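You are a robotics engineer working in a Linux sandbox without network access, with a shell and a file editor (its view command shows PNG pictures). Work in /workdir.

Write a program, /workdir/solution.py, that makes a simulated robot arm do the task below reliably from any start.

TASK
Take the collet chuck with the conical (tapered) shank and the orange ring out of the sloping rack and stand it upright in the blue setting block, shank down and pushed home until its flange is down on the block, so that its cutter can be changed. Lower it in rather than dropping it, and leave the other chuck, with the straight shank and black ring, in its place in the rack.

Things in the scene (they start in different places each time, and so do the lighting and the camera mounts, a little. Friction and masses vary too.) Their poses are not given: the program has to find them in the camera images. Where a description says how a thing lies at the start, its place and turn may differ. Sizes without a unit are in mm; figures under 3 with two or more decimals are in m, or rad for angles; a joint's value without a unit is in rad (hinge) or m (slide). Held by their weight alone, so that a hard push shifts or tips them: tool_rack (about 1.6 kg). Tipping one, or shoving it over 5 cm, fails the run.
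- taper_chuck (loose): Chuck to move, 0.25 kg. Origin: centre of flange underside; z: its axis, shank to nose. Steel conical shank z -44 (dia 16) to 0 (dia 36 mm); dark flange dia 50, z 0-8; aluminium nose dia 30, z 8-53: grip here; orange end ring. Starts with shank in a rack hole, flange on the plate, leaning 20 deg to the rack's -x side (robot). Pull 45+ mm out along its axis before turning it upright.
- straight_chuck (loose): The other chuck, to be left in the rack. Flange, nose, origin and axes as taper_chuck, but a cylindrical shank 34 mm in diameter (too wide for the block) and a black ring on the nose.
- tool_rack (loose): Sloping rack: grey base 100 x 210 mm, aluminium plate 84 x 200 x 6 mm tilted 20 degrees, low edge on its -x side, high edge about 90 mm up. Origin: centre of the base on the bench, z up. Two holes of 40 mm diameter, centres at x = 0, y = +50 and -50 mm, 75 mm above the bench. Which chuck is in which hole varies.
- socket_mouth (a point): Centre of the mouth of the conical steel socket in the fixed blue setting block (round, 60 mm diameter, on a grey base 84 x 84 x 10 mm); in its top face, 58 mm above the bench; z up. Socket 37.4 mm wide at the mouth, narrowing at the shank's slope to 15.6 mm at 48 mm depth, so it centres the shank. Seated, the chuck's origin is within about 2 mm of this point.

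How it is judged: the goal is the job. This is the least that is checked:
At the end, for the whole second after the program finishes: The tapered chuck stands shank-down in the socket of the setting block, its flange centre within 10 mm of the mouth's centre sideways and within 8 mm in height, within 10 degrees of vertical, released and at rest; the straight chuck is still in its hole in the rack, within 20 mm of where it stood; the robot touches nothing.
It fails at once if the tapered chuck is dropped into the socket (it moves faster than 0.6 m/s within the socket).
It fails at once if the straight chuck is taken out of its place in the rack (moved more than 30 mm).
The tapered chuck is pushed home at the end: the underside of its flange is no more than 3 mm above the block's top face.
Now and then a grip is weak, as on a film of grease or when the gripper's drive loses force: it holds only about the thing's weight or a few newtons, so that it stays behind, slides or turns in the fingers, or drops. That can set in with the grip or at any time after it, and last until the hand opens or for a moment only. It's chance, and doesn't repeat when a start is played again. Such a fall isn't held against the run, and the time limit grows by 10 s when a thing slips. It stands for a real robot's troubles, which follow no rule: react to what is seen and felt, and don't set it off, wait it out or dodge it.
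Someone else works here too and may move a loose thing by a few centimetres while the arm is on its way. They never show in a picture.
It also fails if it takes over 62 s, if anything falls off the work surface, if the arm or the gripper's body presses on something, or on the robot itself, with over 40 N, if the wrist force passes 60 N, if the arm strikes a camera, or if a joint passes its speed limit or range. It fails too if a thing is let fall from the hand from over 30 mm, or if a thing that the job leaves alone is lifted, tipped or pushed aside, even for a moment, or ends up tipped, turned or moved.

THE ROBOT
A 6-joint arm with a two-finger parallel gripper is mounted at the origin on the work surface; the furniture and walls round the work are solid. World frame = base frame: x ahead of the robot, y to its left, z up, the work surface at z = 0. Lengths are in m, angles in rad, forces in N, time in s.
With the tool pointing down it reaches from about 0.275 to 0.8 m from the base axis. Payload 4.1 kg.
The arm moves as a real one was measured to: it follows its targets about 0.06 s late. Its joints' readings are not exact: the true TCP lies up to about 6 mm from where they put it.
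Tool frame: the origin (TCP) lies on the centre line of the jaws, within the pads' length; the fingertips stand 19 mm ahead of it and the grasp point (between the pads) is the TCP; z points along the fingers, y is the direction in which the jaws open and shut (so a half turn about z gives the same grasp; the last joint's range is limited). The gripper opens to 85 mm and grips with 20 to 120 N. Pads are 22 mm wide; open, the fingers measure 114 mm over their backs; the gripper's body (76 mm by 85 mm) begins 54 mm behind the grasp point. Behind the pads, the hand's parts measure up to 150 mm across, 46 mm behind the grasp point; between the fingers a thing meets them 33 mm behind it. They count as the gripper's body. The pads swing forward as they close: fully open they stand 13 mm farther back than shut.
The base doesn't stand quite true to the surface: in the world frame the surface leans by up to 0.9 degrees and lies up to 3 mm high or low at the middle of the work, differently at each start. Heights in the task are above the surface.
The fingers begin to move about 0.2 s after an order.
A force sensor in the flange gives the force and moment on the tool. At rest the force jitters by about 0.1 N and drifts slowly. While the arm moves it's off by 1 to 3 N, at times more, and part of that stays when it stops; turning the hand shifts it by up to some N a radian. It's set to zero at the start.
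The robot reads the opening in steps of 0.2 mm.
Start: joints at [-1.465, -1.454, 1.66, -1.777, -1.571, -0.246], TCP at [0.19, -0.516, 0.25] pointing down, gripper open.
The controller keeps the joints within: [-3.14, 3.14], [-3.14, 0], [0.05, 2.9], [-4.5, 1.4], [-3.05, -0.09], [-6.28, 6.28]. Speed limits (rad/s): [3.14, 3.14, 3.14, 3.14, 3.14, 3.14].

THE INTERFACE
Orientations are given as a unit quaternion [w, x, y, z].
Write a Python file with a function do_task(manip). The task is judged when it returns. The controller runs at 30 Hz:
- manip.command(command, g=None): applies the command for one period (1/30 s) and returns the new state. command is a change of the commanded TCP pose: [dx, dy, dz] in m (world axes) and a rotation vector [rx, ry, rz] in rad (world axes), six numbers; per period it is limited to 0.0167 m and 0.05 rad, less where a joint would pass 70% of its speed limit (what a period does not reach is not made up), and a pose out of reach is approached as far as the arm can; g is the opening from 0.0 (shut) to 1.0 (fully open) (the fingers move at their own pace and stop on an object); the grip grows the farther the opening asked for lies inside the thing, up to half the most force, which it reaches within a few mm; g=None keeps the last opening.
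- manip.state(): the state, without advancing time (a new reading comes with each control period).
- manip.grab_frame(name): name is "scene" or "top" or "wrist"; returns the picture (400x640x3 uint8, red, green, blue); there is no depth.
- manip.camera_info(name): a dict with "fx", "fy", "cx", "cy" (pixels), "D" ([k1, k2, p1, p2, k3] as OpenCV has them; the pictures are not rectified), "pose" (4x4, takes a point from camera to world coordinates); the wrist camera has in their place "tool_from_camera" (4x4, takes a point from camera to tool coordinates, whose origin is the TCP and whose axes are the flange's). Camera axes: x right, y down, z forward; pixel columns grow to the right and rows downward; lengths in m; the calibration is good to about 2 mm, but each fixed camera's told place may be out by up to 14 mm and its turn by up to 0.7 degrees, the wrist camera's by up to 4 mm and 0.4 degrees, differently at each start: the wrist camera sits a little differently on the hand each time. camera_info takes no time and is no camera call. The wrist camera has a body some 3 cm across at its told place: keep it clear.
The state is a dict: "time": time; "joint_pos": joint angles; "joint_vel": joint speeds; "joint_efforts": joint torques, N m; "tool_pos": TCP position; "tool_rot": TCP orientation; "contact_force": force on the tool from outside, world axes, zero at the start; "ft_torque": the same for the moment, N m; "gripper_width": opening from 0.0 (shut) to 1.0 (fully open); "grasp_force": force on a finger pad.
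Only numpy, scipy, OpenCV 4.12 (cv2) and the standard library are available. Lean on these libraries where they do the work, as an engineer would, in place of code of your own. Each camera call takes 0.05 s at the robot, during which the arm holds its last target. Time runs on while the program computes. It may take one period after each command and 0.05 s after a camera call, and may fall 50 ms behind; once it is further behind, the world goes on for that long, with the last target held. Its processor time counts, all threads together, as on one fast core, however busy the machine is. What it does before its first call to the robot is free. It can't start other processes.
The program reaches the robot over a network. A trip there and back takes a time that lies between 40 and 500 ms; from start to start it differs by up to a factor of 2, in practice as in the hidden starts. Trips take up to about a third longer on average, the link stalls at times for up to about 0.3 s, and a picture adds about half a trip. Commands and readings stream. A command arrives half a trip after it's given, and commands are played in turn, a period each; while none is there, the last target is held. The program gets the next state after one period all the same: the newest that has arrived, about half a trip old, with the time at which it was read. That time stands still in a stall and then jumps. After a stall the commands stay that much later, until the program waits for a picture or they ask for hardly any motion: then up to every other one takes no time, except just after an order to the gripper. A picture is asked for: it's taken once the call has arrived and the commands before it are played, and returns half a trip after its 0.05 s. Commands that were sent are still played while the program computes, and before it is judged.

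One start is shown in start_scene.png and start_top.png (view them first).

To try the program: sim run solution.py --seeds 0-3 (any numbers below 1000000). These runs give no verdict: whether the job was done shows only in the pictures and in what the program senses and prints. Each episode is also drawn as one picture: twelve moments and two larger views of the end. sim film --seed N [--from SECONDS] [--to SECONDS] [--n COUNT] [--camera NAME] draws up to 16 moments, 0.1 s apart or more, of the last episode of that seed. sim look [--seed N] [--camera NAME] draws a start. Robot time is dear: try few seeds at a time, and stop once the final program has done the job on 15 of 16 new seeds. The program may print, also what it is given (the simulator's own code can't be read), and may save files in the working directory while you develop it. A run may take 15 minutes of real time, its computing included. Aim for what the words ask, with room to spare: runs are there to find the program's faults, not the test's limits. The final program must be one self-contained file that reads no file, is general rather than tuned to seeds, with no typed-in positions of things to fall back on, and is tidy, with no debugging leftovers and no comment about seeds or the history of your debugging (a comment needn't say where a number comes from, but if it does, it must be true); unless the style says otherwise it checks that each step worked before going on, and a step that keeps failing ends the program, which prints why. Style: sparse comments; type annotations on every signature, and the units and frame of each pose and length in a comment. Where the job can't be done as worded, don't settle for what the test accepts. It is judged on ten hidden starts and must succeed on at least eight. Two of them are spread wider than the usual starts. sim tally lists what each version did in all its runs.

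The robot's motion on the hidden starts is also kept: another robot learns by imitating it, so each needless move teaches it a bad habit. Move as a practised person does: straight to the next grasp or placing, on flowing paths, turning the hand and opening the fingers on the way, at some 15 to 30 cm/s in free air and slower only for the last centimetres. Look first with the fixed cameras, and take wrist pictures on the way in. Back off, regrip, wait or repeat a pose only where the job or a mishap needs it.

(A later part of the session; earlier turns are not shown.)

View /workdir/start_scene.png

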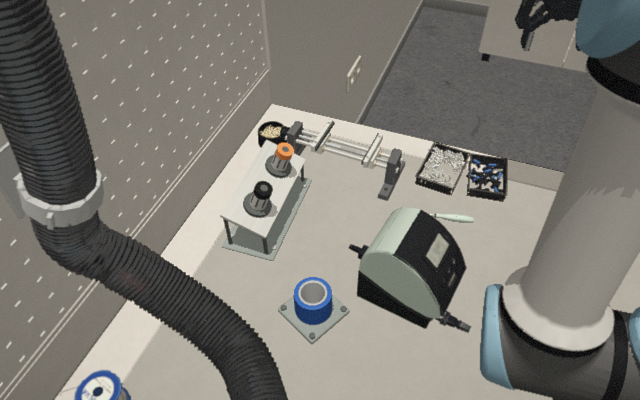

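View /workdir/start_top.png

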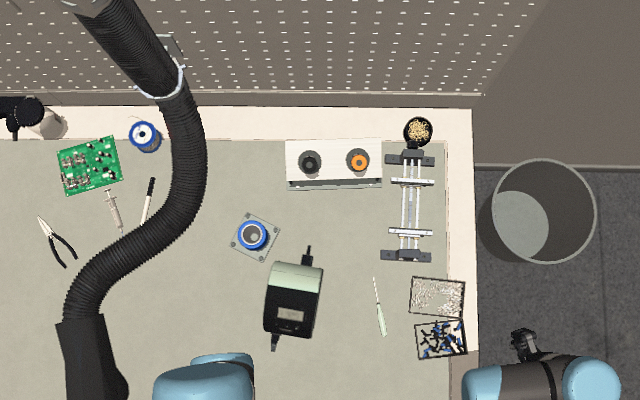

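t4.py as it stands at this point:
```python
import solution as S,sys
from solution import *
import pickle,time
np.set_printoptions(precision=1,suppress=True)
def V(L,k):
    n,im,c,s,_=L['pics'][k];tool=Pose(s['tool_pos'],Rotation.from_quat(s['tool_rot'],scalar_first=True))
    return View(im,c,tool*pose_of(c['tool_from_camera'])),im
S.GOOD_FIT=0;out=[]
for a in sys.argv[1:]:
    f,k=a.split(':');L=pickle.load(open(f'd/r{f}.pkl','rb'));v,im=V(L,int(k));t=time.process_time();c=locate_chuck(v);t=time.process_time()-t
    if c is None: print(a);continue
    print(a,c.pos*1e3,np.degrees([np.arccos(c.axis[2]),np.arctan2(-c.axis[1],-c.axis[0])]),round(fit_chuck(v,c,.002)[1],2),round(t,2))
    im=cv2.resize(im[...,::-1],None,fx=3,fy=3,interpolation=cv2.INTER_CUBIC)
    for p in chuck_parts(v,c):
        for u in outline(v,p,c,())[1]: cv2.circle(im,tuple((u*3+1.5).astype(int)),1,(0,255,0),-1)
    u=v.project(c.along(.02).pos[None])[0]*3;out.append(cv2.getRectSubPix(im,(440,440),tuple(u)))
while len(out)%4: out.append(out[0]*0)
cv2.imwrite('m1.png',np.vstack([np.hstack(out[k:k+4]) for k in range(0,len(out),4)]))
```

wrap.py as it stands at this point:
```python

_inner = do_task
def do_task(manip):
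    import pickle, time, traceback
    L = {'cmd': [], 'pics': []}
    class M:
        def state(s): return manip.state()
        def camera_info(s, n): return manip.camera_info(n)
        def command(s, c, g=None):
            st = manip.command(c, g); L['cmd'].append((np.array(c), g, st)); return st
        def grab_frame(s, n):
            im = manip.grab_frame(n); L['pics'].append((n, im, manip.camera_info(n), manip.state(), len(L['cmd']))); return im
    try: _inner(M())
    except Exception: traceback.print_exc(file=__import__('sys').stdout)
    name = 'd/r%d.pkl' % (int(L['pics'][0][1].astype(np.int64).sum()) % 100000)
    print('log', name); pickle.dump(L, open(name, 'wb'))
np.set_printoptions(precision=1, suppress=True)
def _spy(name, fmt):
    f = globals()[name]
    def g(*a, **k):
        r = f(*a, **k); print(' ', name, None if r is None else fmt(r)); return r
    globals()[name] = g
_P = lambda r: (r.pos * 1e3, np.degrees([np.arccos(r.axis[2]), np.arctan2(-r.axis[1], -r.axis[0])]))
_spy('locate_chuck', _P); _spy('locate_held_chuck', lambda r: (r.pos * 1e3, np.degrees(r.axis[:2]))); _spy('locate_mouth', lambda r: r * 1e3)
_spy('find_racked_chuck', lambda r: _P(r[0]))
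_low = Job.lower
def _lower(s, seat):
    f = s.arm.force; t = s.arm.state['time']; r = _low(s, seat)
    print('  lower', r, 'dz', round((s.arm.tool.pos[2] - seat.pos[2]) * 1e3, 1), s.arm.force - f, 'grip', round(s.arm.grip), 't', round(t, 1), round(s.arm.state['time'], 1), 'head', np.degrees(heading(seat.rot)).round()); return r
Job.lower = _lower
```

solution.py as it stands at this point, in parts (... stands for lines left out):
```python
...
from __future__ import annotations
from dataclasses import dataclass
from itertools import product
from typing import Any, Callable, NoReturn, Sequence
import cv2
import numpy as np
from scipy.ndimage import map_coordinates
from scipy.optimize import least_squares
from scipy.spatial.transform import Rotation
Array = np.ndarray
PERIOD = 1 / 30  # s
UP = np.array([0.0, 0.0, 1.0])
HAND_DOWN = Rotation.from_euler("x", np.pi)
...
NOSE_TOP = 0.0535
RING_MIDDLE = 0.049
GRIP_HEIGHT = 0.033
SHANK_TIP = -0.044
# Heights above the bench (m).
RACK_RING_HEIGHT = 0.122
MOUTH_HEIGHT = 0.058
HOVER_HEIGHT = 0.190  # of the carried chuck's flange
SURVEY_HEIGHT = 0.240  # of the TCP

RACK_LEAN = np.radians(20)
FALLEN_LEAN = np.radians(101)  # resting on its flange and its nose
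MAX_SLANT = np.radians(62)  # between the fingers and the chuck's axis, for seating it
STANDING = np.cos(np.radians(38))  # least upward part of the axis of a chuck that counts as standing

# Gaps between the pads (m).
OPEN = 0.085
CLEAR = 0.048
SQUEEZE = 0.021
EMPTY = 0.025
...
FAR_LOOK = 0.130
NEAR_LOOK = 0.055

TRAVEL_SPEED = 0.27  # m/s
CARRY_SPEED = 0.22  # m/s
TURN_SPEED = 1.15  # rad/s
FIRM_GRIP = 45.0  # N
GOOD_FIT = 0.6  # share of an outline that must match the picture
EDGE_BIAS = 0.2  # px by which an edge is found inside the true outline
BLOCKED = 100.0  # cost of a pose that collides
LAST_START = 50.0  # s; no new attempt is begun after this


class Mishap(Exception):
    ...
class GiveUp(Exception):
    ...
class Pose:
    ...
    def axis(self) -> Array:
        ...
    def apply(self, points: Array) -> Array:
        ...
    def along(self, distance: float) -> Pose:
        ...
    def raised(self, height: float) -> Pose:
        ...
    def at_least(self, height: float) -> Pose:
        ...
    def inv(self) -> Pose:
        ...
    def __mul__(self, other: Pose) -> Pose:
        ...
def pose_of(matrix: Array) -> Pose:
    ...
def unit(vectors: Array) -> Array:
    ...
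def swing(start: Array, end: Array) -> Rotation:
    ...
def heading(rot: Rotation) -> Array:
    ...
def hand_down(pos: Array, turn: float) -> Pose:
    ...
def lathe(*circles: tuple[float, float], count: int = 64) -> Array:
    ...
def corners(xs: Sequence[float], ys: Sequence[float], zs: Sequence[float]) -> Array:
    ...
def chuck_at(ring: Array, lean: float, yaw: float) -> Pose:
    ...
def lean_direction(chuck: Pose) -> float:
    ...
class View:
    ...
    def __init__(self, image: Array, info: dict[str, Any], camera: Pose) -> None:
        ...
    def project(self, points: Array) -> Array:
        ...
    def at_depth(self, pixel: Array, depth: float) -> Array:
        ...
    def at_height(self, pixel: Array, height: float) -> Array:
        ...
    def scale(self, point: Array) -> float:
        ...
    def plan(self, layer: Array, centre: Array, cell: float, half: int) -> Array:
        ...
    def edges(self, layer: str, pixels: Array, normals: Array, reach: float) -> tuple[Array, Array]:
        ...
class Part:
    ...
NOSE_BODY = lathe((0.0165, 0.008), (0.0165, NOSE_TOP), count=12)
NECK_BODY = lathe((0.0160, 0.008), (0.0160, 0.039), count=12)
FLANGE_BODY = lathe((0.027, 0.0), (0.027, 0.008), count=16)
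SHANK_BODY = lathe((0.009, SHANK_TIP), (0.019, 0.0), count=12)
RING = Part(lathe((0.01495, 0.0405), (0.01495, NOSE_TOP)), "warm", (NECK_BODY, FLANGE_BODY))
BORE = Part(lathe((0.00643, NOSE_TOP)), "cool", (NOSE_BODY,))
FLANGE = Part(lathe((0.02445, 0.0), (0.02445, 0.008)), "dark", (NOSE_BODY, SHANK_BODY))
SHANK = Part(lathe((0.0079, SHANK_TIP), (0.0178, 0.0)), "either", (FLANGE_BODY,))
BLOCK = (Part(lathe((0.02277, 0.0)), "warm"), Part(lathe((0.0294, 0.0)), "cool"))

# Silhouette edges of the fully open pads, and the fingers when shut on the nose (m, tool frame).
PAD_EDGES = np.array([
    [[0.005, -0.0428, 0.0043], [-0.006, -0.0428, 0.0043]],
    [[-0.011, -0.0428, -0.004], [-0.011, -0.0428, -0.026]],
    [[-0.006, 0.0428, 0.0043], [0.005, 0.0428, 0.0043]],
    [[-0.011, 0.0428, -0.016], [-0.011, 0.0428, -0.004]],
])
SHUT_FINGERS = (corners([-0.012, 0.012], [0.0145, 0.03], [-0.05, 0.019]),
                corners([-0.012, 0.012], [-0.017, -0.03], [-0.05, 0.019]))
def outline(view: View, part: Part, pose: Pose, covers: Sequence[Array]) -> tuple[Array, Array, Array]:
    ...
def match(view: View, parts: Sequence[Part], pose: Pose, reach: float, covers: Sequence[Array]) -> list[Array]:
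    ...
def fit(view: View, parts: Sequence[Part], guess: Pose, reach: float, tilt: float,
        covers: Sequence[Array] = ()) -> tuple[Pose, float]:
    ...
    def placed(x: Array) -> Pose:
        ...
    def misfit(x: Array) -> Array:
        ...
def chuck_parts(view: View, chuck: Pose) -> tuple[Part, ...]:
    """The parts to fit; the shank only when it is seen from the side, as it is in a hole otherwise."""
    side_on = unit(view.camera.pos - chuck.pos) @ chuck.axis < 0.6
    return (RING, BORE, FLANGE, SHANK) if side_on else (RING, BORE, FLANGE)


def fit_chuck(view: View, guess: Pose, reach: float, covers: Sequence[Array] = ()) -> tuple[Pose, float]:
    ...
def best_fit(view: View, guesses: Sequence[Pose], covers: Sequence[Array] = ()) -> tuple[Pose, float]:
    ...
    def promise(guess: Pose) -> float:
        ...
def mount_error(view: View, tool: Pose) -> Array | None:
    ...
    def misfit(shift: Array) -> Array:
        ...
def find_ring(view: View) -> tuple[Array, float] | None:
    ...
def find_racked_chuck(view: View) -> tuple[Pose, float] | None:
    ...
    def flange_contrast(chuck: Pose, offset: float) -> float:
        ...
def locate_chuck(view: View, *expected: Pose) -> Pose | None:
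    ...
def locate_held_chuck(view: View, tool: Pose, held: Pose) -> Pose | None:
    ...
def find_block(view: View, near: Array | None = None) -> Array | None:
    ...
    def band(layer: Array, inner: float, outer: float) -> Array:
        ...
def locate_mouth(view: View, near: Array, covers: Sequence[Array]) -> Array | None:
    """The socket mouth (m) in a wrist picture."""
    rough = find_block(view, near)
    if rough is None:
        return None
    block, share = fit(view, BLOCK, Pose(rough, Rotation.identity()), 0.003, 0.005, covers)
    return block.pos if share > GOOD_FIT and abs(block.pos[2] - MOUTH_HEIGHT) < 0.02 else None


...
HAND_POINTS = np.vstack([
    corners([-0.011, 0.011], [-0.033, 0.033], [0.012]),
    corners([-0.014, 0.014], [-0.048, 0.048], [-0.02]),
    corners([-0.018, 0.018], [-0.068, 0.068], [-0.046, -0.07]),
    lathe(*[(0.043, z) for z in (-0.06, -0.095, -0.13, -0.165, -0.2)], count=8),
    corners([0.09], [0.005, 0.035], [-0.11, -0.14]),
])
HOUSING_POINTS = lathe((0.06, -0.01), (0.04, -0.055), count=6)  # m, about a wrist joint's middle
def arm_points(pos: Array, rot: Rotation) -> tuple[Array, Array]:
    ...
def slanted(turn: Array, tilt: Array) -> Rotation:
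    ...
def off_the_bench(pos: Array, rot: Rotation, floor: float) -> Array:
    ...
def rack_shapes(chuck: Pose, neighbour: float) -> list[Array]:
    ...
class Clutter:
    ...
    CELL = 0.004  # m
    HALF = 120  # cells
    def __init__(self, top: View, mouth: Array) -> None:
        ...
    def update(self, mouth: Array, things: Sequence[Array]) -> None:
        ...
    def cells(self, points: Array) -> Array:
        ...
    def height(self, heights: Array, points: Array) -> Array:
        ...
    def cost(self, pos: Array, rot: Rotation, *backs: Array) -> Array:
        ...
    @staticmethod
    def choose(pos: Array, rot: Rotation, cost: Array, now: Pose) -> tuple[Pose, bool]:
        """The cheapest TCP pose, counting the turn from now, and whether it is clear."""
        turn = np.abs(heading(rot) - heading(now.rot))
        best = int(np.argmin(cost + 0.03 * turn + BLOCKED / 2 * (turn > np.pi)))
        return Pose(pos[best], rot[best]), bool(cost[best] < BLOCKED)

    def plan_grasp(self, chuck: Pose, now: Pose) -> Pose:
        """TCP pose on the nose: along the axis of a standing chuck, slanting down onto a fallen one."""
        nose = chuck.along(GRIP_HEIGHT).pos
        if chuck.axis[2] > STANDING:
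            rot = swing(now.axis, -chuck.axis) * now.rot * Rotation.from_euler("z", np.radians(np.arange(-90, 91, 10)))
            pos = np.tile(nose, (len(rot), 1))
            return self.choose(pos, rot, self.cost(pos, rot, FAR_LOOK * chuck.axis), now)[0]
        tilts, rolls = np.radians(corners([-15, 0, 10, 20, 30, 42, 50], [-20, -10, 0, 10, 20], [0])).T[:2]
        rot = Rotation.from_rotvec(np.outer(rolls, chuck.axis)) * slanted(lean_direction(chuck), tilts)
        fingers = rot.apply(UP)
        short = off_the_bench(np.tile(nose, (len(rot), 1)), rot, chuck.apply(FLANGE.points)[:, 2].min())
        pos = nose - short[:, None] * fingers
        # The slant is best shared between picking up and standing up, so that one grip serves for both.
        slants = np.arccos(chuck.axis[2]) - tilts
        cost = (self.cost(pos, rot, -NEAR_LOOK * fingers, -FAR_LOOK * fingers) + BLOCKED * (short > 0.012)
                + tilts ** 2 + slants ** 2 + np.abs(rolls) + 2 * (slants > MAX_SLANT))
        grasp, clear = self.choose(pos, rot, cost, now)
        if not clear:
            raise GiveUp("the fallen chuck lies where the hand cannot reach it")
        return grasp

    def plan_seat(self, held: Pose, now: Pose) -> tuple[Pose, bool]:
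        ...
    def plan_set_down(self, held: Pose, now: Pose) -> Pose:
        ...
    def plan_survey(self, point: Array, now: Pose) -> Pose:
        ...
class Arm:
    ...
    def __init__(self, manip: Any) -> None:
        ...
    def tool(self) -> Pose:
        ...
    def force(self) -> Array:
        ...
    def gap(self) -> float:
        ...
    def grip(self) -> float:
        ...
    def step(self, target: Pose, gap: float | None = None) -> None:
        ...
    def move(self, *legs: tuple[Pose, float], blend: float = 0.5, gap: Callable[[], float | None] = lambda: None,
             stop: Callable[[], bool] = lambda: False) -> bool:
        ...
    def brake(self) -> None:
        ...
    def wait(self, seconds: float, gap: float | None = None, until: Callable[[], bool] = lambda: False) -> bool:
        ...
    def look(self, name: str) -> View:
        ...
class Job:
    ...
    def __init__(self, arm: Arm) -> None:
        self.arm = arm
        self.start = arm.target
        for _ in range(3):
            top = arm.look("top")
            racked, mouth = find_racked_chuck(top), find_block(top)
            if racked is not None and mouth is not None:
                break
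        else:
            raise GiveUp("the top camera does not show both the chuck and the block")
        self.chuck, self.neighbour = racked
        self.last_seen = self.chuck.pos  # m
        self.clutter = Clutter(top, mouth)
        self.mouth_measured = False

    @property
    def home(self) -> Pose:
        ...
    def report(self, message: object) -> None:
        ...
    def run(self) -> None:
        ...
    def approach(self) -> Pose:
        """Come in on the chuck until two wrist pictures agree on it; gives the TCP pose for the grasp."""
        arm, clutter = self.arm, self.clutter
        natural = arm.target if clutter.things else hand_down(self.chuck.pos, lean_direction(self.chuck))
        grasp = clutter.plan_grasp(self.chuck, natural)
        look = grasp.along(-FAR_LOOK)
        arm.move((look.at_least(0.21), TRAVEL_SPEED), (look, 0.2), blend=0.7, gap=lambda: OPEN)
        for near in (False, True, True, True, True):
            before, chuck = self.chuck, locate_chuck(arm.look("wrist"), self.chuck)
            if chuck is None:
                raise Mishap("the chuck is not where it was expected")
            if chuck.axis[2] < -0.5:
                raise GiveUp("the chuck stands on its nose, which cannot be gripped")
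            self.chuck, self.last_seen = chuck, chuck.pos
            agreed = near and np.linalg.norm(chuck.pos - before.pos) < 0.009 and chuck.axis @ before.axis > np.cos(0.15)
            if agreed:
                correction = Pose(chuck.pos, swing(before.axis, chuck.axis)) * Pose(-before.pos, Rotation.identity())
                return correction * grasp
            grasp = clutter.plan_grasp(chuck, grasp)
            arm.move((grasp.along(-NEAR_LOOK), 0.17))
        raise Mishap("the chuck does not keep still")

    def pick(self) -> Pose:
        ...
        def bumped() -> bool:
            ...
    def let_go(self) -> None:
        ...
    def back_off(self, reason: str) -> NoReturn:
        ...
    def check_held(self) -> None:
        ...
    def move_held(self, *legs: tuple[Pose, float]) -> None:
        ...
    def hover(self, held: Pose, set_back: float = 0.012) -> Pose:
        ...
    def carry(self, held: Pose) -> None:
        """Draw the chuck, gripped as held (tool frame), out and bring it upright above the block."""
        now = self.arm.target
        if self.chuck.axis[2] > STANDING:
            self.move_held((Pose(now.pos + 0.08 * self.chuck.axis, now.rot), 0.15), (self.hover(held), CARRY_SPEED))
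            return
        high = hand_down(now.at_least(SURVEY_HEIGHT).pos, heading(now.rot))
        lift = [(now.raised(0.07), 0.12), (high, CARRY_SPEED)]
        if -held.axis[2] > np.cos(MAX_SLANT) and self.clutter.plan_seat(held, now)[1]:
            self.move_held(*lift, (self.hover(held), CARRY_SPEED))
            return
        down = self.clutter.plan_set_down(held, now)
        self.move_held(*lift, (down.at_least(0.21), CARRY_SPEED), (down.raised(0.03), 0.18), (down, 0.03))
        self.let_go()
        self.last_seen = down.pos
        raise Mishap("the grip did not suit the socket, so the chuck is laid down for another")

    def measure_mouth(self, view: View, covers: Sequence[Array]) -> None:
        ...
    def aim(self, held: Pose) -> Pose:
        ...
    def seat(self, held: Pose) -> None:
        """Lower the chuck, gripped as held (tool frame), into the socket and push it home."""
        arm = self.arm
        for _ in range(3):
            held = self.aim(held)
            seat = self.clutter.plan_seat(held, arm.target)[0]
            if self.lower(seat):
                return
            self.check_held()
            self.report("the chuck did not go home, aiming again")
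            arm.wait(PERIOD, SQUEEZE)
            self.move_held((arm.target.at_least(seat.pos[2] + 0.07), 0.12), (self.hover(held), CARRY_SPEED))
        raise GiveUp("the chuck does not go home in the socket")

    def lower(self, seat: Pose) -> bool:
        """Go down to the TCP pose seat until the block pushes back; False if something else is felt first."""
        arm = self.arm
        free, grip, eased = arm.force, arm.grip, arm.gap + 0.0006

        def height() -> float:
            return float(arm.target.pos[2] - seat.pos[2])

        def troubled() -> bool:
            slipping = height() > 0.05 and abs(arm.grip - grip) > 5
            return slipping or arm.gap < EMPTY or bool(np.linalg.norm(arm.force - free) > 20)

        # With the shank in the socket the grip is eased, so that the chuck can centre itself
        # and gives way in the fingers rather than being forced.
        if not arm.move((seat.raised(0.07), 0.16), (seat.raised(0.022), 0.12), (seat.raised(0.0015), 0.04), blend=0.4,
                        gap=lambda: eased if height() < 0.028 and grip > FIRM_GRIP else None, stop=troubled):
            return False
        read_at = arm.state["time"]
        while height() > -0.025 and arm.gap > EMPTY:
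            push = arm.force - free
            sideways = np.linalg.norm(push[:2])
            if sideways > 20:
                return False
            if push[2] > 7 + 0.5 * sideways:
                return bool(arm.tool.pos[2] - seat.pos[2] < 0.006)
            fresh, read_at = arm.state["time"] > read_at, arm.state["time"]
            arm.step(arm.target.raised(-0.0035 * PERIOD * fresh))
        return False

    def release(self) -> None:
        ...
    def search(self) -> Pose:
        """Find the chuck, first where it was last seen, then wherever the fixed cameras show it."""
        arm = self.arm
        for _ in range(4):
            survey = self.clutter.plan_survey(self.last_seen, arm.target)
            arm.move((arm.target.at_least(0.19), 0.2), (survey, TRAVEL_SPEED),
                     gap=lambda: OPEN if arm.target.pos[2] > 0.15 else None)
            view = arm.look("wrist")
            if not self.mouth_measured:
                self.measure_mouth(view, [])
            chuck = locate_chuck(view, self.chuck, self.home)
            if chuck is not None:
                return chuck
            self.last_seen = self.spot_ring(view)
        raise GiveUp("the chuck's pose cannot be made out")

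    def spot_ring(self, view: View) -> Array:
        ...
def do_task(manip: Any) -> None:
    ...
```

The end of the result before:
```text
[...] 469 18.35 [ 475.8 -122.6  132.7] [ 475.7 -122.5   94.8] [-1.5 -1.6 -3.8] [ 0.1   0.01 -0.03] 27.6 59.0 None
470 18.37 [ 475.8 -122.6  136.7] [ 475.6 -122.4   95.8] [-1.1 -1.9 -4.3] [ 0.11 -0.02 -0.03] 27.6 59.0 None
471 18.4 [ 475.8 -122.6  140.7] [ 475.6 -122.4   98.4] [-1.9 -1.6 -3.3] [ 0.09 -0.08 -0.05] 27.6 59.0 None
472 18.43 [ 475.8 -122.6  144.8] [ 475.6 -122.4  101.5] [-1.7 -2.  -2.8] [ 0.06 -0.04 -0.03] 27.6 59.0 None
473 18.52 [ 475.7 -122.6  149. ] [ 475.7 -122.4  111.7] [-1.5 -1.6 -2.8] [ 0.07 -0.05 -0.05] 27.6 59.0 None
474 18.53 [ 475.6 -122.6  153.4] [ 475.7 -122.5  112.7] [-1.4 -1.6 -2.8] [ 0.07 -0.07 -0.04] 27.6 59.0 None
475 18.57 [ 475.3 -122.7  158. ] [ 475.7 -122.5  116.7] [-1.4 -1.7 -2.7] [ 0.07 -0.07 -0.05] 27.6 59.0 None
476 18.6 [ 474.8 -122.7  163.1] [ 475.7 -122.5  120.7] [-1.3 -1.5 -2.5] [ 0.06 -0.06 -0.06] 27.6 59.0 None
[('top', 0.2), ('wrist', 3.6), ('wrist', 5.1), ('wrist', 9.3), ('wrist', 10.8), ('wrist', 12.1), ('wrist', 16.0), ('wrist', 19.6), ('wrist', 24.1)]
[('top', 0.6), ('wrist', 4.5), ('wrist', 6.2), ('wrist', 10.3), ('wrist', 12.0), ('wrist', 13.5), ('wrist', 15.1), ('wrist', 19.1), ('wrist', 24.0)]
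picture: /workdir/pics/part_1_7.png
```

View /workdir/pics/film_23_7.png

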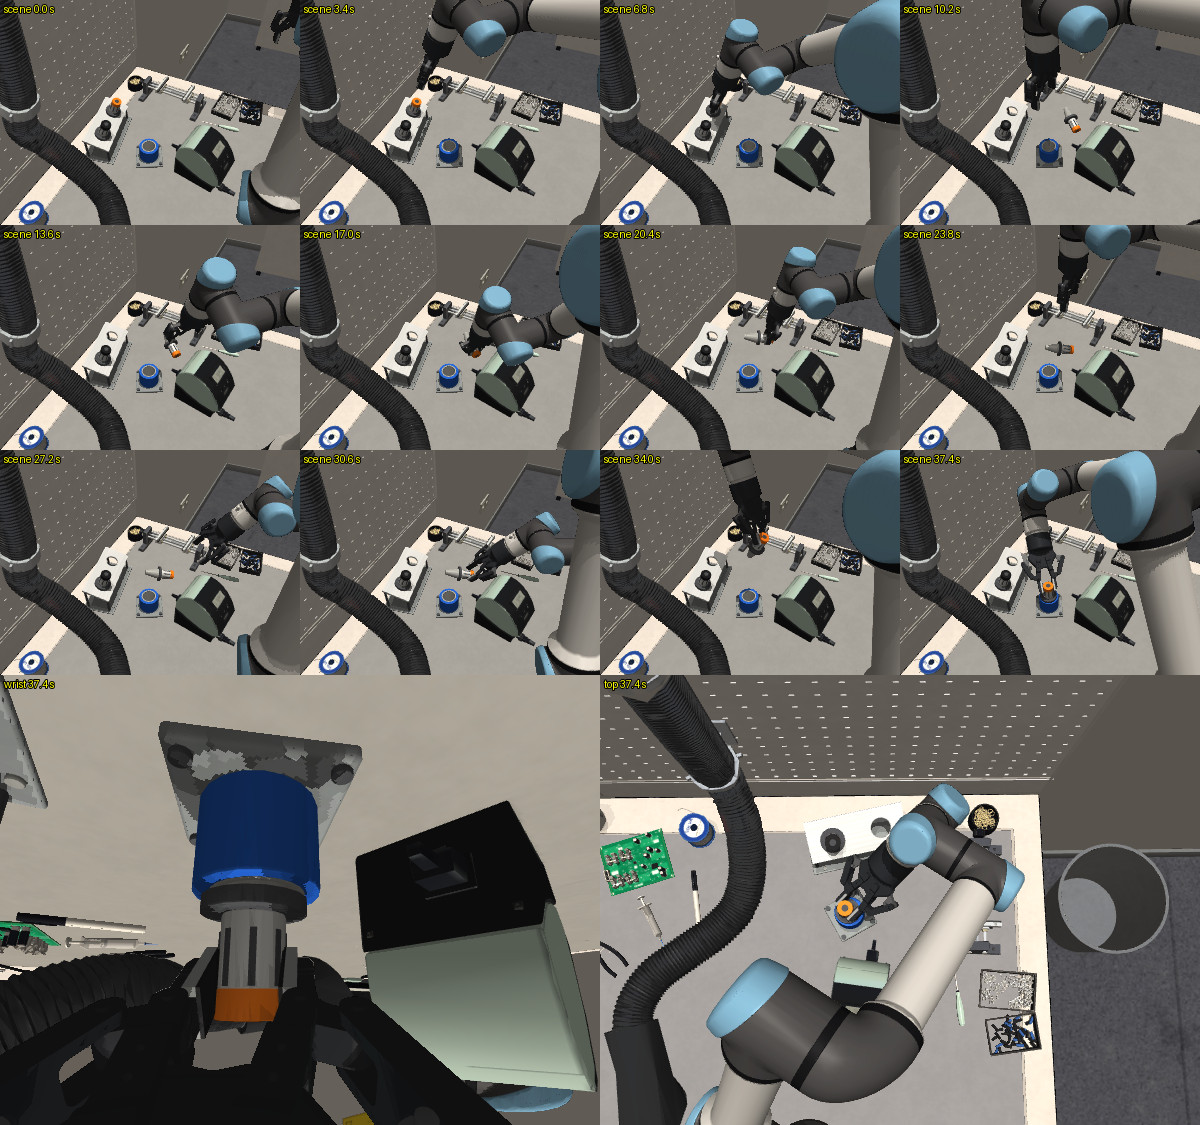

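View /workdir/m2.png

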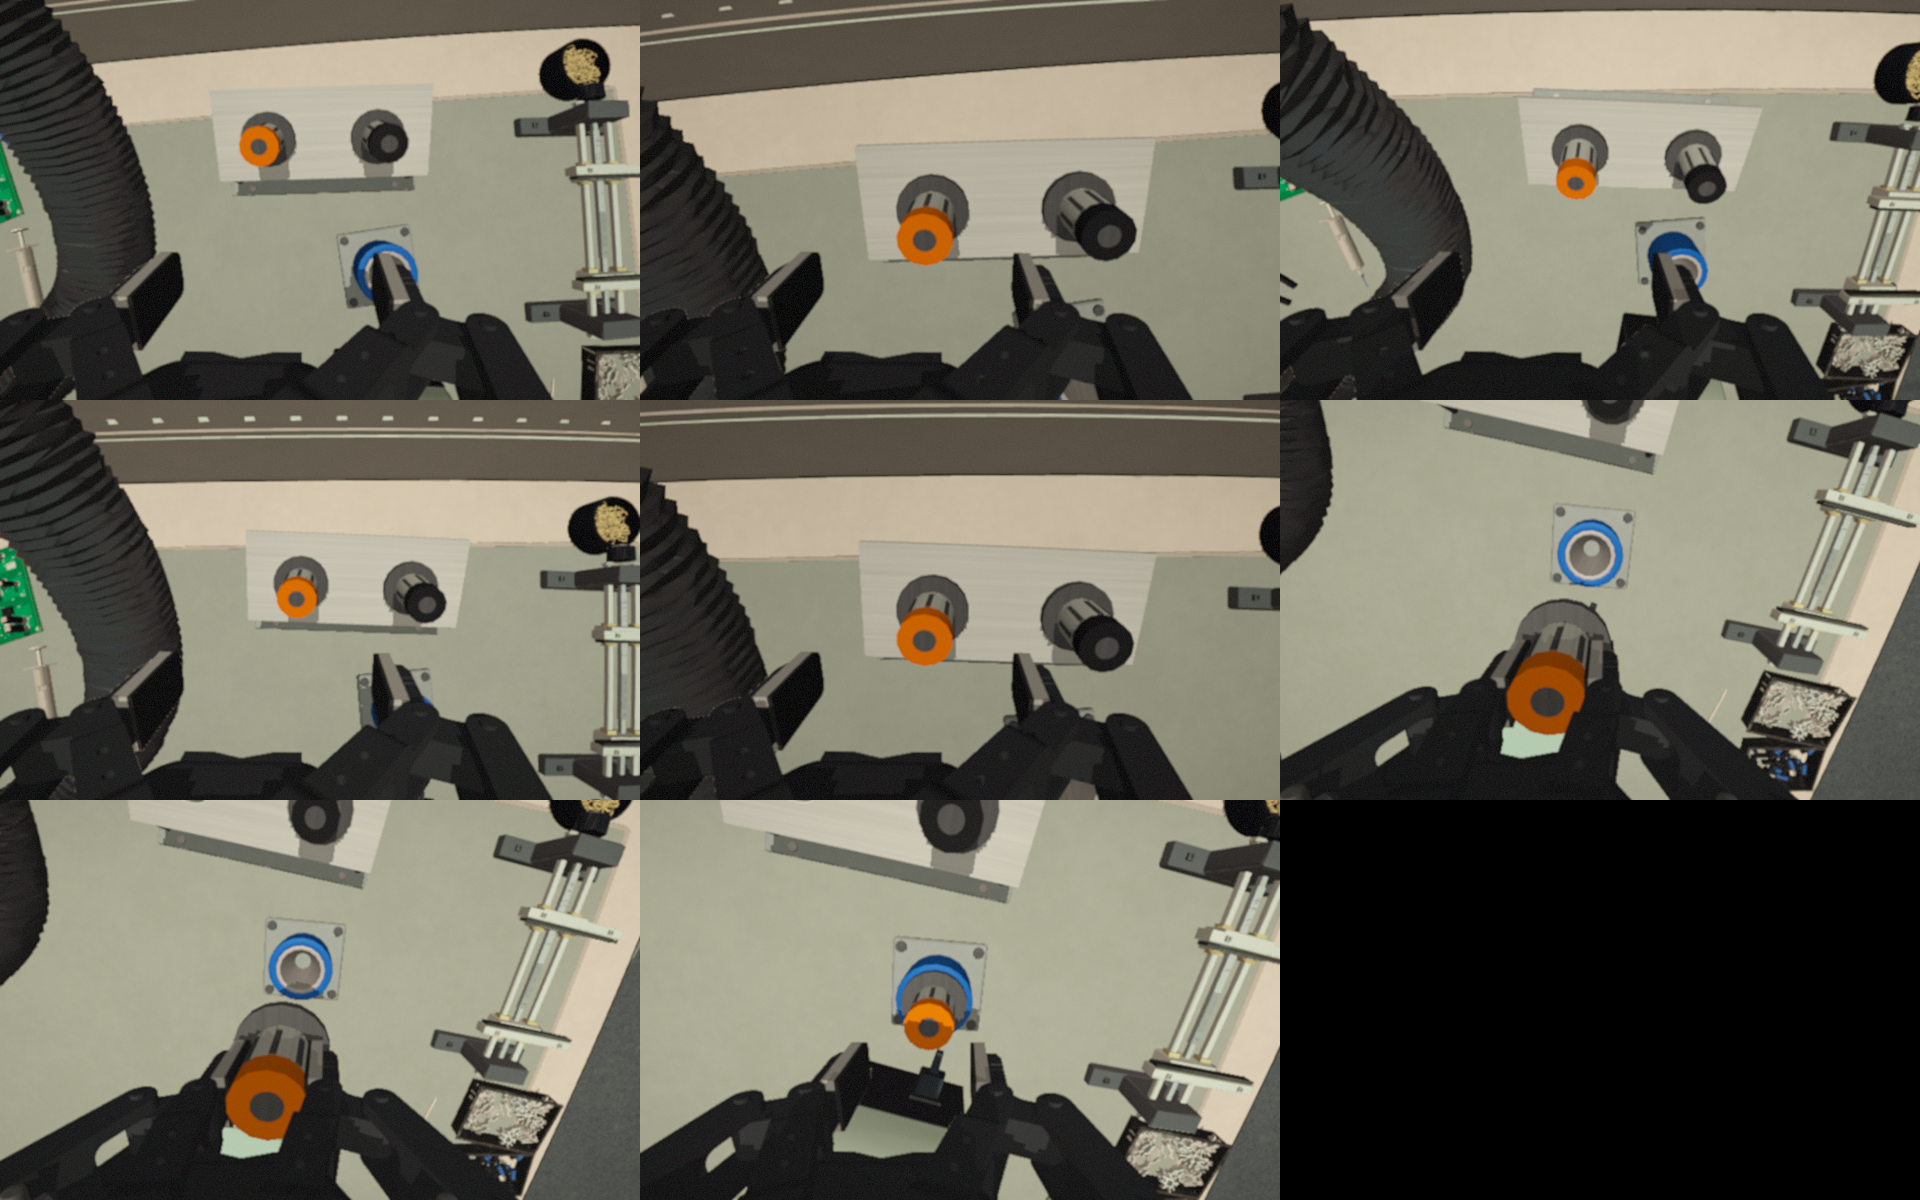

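```bash
cd /workdir; python3 - <<'E'
s=open('solution.py').read()
def rep(a,b):
    global s
    assert s.count(a)==1,a
    s=s.replace(a,b)
rep('''BLOCK = (Part(lathe((0.02277, 0.0)), "warm"), Part(lathe((0.0294, 0.0)), "cool"))''','''SOCKET_RIM = Part(lathe((0.02277, 0.0)), "warm")
BLOCK_FACE = Part(lathe((0.0294, 0.0)), "cool")
BLOCK_BODY = Part(lathe((0.0294, 0.0), (0.0294, -0.048)), "cool")''')
rep('''    block, share = fit(view, BLOCK, Pose''','''    from_above = unit(view.camera.pos - rough)[2] > 0.9
    parts = (SOCKET_RIM, BLOCK_FACE if from_above else BLOCK_BODY)
    block, share = fit(view, parts, Pose''')
rep("free, grip, eased = arm.force, arm.grip, arm.gap + 0.0006","free, grip = arm.force, arm.grip\n        eased = arm.gap + (grip - EASED_GRIP) / GRIP_STIFFNESS")
rep("GOOD_FIT =","EASED_GRIP = 12.0  # N\nGRIP_STIFFNESS = 55e3  # N of grip per m of gap\nGOOD_FIT =")
rep('''            arm.wait(PERIOD, SQUEEZE)
''','''            if arm.target.pos[2] > seat.pos[2] + 0.03:
                arm.brake()
            else:
                arm.move((arm.target.at_least(arm.tool.pos[2] + 0.001), 0.1), blend=0.15)
                arm.wait(0.25, SQUEEZE)
''')
rep('''            if not self.mouth_measured:
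                self.measure_mouth(view, [])
            chuck = locate_chuck(view, self.chuck, self.home)
            if chuck is not None:
''','''            chuck = locate_chuck(view, self.chuck, self.home)
            if chuck is not None:
                if not self.mouth_measured:
                    self.measure_mouth(view, [chuck.apply(NOSE_BODY), chuck.apply(FLANGE.points)])
''')
open('solution.py','w').write(s)
w=open('wrap.py').read()
w=w.replace("len(L['cmd']))); return im","len(L['cmd'])));\n            if len(L['pics']) > 5: pickle.dump(L, open('d/r%d.pkl' % (int(L['pics'][0][1].astype(np.int64).sum()) % 100000), 'wb'))\n            return im")
open('wrap.py','w').write(w)
E
cat > t6.py <<'E'
from solution import *
import pickle
L=pickle.load(open('d/r4130.pkl','rb'))
n,im,c,s,_=L['pics'][4];tool=Pose(s['tool_pos'],Rotation.from_quat(s['tool_rot'],scalar_first=True));v=View(im,c,tool*pose_of(c['tool_from_camera']))
ch=locate_chuck(v);print(ch.pos,locate_mouth(v,np.array([.5,-.01,.058]),[ch.apply(NOSE_BODY),ch.apply(FLANGE.points)]))
E
python3 t6.py; (cat solution.py wrap.py drop.py; echo "DROP_AT=28") > dev.py; sim run dev.py --seeds 7; ls -t d | head -1
```

```text
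[ 0.50368613 -0.01975433  0.06514326] [ 0.50277415 -0.01931128  0.06309012]
seed 7: ran (58.06 s, 3.11 s of it while the program computed)
  peaks (forces smoothed over 0.04 s; joint_speed as a share of its limit): {'wrist_N': 4.33, 'joint_speed': 0.52}
  printed:
      find_racked_chuck (array([ 647.6, -152.6,   76. ]), array([20., 12.]))
      locate_chuck (array([ 644.6, -148.5,   76.9]), array([20.1, 14.2]))
      locate_chuck (array([ 645. , -148.6,   78.1]), array([20.2, 14.3]))
    8.6 s: the chuck slipped out of the fingers
      locate_chuck (array([ 477.5, -254.9,   16.9]), array([100.3, -32.8]))
      locate_mouth [479.4 -83.2  61.4]
      locate_chuck (array([ 477.1, -254.9,   26.2]), array([104.8, -35.9]))
      locate_chuck (array([ 477.4, -255.1,   26.2]), array([103.3, -35.7]))
    21.7 s: the grip did not suit the socket, so the chuck is laid down for another
      locate_chuck (array([ 504.8, -202.9,   23.8]), array([103. ,  30.1]))
      locate_chuck (array([ 508.2, -202.9,   25.2]), array([107.5,  29.5]))
      locate_chuck (array([ 506.5, -204.3,   26.9]), array([103.6,  30. ]))
    35.2 s: the grip did not suit the socket, so the chuck is laid down for another
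      locate_chuck (array([ 505.1, -202.6,   23.9]), array([102.8,  30.1]))
      locate_chuck None
    39.9 s: the chuck is not where it was expected
      locate_chuck (array([ 504.9, -202.7,   23.6]), array([102.7,  30.1]))
      locate_chuck (array([ 508.3, -202.8,   25. ]), array([106.7,  29.7]))
      locate_chuck (array([ 507. , -204.1,   26.6]), array([104.4,  29.9]))
    54.0 s: the grip did not suit the socket, so the chuck is laid down for another
      locate_chuck (array([ 504.5, -202.8,   23.5]), array([102.9,  30.1]))
    Stopped: the chuck is not home and there is no time for another attempt.
    log d/r64494.pkl
seed 7 drawn, picture: /workdir/pics/film_24_7.png
1 run
r64494.pkl
```

```bash
cd /workdir; cp d/r64494.pkl d/rdrop7.pkl; python3 t4.py drop7:3 drop7:4 drop7:5 drop7:6 drop7:7 drop7:8 drop7:10 drop7:13; cat > t7.py <<'E'
from solution import *
import pickle
np.set_printoptions(precision=3,suppress=True,linewidth=170)
L=pickle.load(open('d/rdrop7.pkl','rb'));n,im,c,s,_=L['pics'][0];v=View(im,c,pose_of(c['pose']))
ch,nb=find_racked_chuck(v);C=Clutter(v,find_block(v));ch.pos=np.array([.645,-.1486,.078]);C.update(np.array([.4794,-.0832,.0614]),rack_shapes(ch,nb))
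q=Pose(np.array([.5065,-.2043,.0269]),chuck_at(np.zeros(3),np.radians(103.6),np.radians(30)).rot)
g=C.plan_grasp(q,hand_down(np.array([.5,-.2,.24]),0));held=g.inv()*q;print(held.pos,np.degrees(np.arccos(-held.axis[2])))
rot=Rotation.from_euler('z',np.radians(np.arange(-180,180,10)))*swing((g*held).axis,UP)*g.rot;pos=C.mouth-rot.apply(held.pos)
P,reach=arm_points(pos,rot);so=C.height(C.solid,P);hit=(so>.02)&(P[...,2]<so-.005);co=C.cost(pos,rot,.132*UP)
for k in range(36): print(np.degrees(np.arctan2(*-rot[k].apply(UP)[1::-1])).round(),reach[k].round(2),co[k].round(2),np.nonzero(hit[k])[0])
E
python3 t7.py
```

View /workdir/m1.png

```text
drop7:3 [ 477.8 -254.    17.7] [100.5 -32.7] 0.82 0.45
drop7:4 [ 477.7 -254.2   26.7] [104.9 -35.9] 0.8 0.51
drop7:5 [ 478.  -254.4   26.6] [103.2 -35.7] 0.86 0.48
drop7:6 [ 505.  -202.    24.4] [103.   30.1] 0.97 0.77
drop7:7 [ 507.7 -202.2   25.7] [107.6  29.5] 0.62 0.63
drop7:8 [ 506.1 -203.5   27.3] [103.6  30. ] 0.93 0.55
drop7:10 [ 508.1 -202.    25.4] [107.6  29.6] 0.59 0.41
drop7:13 [ 506.4 -203.4   27.1] [104.4  29.9] 0.86 0.51
[ 0.029 -0.     0.025] 61.599999999999994
-150.0 0.34 100.56 [25 32 33 56 58 59]
-140.0 0.38 100.28 [15 33 58]
-130.0 0.42 100.09 [15]
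-120.0 0.46 0.05 []
-110.0 0.5 0.0 []
-100.0 0.54 0.01 []
-90.0 0.57 0.01 []
-80.0 0.61 0.01 []
-70.0 0.63 0.01 []
-60.0 0.66 0.01 []
-50.0 0.68 0.01 []
-40.0 0.7 0.35 []
-30.0 0.71 0.66 []
-20.0 0.72 0.83 []
-10.0 0.72 100.93 [56 58]
0.0 0.72 100.97 [31 56 57 58]
10.0 0.71 100.92 [24 32 56 57 58 59]
20.0 0.7 100.72 [32 56 57 58 59]
30.0 0.68 100.62 [25 56 57 58 59 62 73 74 79 80]
40.0 0.66 101.41 [54 55 58 59 61 62 67 68 73 74 75 79 80 81]
50.0 0.64 202.43 [48 54 55 60 61 62 63 66 67 68 69 72 75 78 79 80 81]
60.0 0.61 203.33 [40 46 47 48 49 53 54 55 60 63 66 69 70 71 72 75 77 78 81 82 83]
70.0 0.57 204.52 [40 46 47 48 49 50 52 53 54 55 57 59 60 63 64 65 66 69 70 71 72 74 75 77 78 80 81 82 83]
80.0 0.54 204.76 [40 41 47 48 49 50 51 52 53 54 55 57 59 60 63 64 65 69 70 71 72 74 78 79 80 83]
90.0 0.5 204.49 [40 41 42 48 49 50 51 52 55 57 59 63 64 65 68 69 70 71 72 73 78 79]
100.0 0.46 203.56 [41 42 48 49 50 51 57 59 60 62 65 66 67 68 69 71 72 73]
110.0 0.42 201.62 [49 50 59 60 61 62 66 67 68]
120.0 0.38 100.47 [60 61 88 89]
130.0 0.34 100.26 [13 89 95]
140.0 0.31 100.73 [13 89 90 95]
150.0 0.28 101.14 [84]
160.0 0.26 201.51 [31 39]
170.0 0.26 201.91 [24 31 32 39]
-180.0 0.26 202.07 [24 31 32 39 40 56 57]
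-170.0 0.28 101.91 [24 25 32 33 39 40 56 57 58 59 78]
-160.0 0.31 101.22 [25 32 33 39 40 56 57 58 59 78]
```

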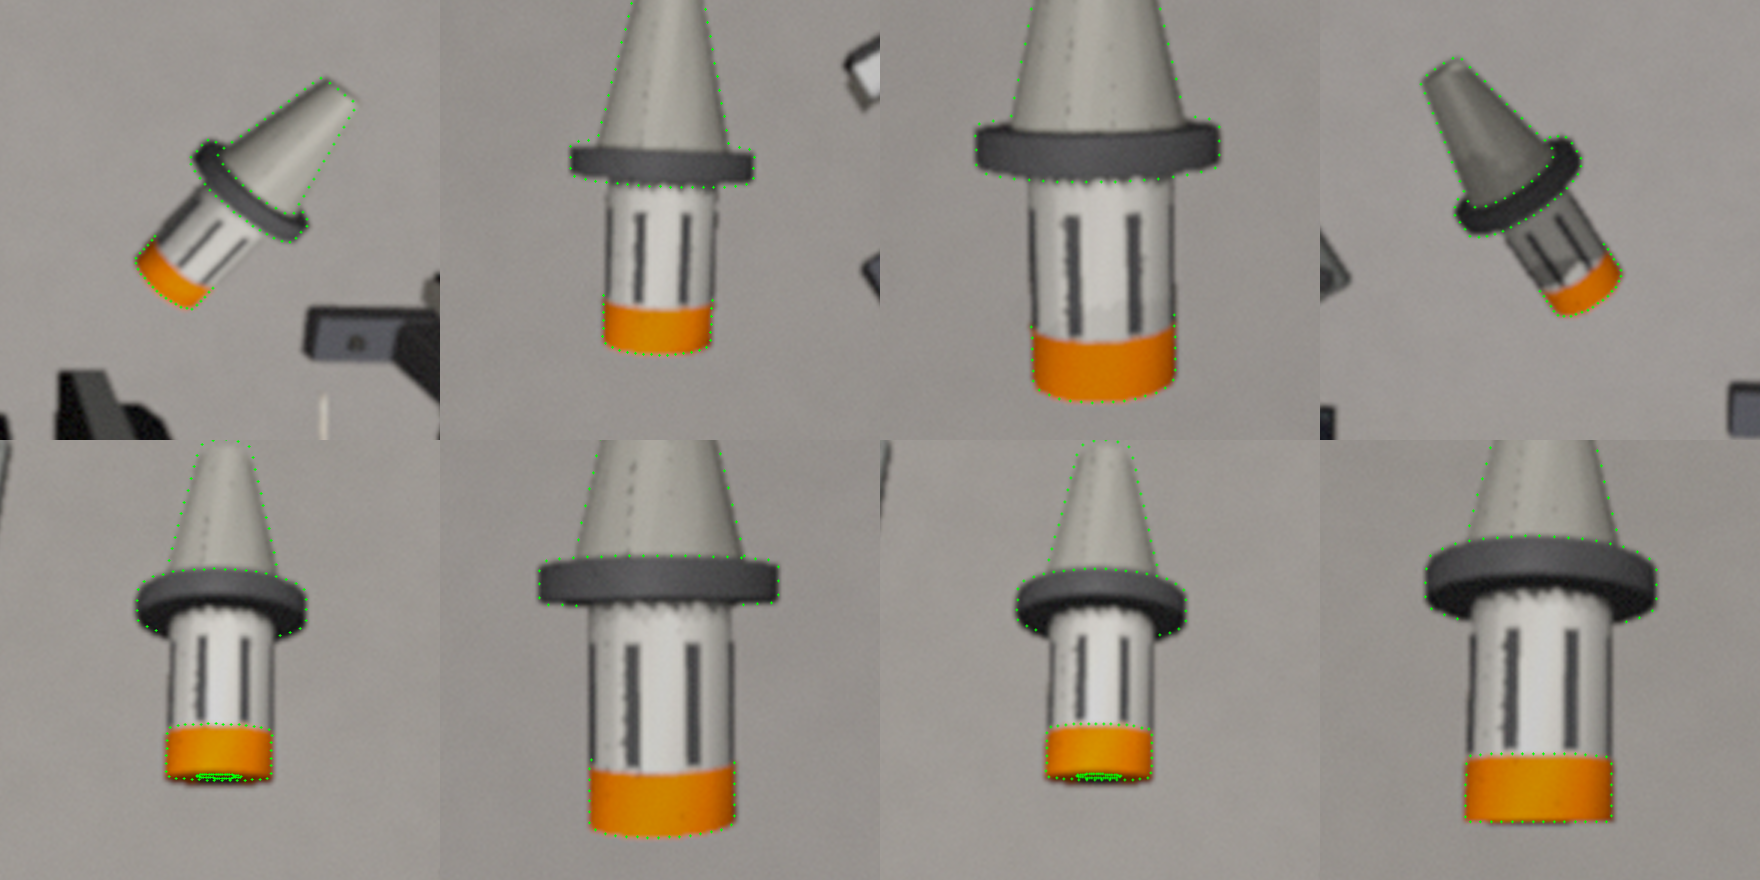

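```bash
cd /workdir; python3 - <<'E'
s=open('solution.py').read()
def rep(a,b):
    global s
    assert s.count(a)==1,a
    s=s.replace(a,b)
rep('''    side_on = unit(view.camera.pos - chuck.pos) @ chuck.axis < 0.6
    return (RING, BORE, FLANGE, SHANK) if side_on else (RING, BORE, FLANGE)''','''    side_on = unit(view.camera.pos - chuck.pos) @ chuck.axis < 0.6
    return RING, FLANGE, SHANK if side_on else BORE''')
rep("The parts to fit; the shank only when it is seen from the side, as it is in a hole otherwise.","The parts that show: the bore when seen from the nose's end, the shank from the side.")
rep("np.radians(101)","np.radians(102.5)")
rep("def plan_grasp(self, chuck: Pose, now: Pose) -> Pose:","def plan_grasp(self, chuck: Pose, now: Pose, laid_down: bool) -> Pose:")
rep("2 * (slants > MAX_SLANT))","(20 if laid_down else 2) * (slants > MAX_SLANT - 0.02))")
rep("plan_grasp(self.chuck, natural)","plan_grasp(self.chuck, natural, self.laid_down)")
rep("plan_grasp(chuck, grasp)","plan_grasp(chuck, grasp, self.laid_down)")
rep("        self.mouth_measured = False\n","        self.mouth_measured = False\n        self.laid_down = False\n")
rep("        self.last_seen = down.pos\n","        self.last_seen, self.laid_down = down.pos, True\n")
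open('solution.py','w').write(s)
E
python3 t4.py drop7:3 drop7:4 drop7:5 drop7:6 drop7:7 drop7:8 drop7:10 drop7:13 drop8:3 drop8:6; (cat solution.py wrap.py drop.py; echo "DROP_AT=28") > dev.py; sim run dev.py --seeds 7
```

```text
drop7:3 [ 477.8 -254.    17.7] [100.5 -32.7] 0.82 0.63
drop7:4 [ 477.7 -254.2   26.7] [104.8 -35.9] 0.8 0.66
drop7:5 [ 478.  -254.4   26.6] [103.2 -35.7] 0.86 0.67
drop7:6 [ 505.  -202.    24.4] [103.   30.1] 0.97 0.66
drop7:7 [ 505.9 -203.5   27.8] [105.7  29.8] 0.83 0.65
drop7:8 [ 506.1 -203.5   27.3] [103.6  30. ] 0.93 0.68
drop7:10 [ 506.3 -203.2   27.6] [105.9  29.7] 0.84 0.63
drop7:13 [ 506.2 -203.5   27.4] [104.4  29.9] 0.9 0.65
drop8:3 [390.  -54.4  26.6] [103.  -36.1] 0.83 0.66
drop8:6 [388.1 -52.3  15.7] [100.6 -37.4] 0.81 0.52
seed 7: stopped at 15.54 s: the arm or the gripper's body pressed on something with over 40 N (gripper body on board_holder_c0) (15.54 s, 0.51 s of it while the program computed)
  peaks (forces smoothed over 0.04 s; joint_speed as a share of its limit): {'wrist_N': 40.93, 'joint_speed': 0.26}
  printed:
      find_racked_chuck (array([ 647.6, -152.6,   76. ]), array([20., 12.]))
      locate_chuck (array([ 644.7, -148.5,   76.9]), array([20.2, 14.1]))
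      locate_chuck (array([ 645. , -148.5,   77.8]), array([20.2, 14.3]))
    8.8 s: the chuck slipped out of the fingers
      locate_chuck (array([ 515.3, -283.3,   19. ]), array([101. , -21.4]))
      locate_mouth [479.5 -83.3  61.8]
      locate_chuck (array([ 514.1, -283.4,   25.5]), array([104.4, -23.9]))
      locate_chuck (array([ 514.4, -283.5,   25.3]), array([102.8, -23.7]))
seed 7 drawn, picture: /workdir/pics/film_25_7.png
1 run
```

View /workdir/pics/film_25_7.png

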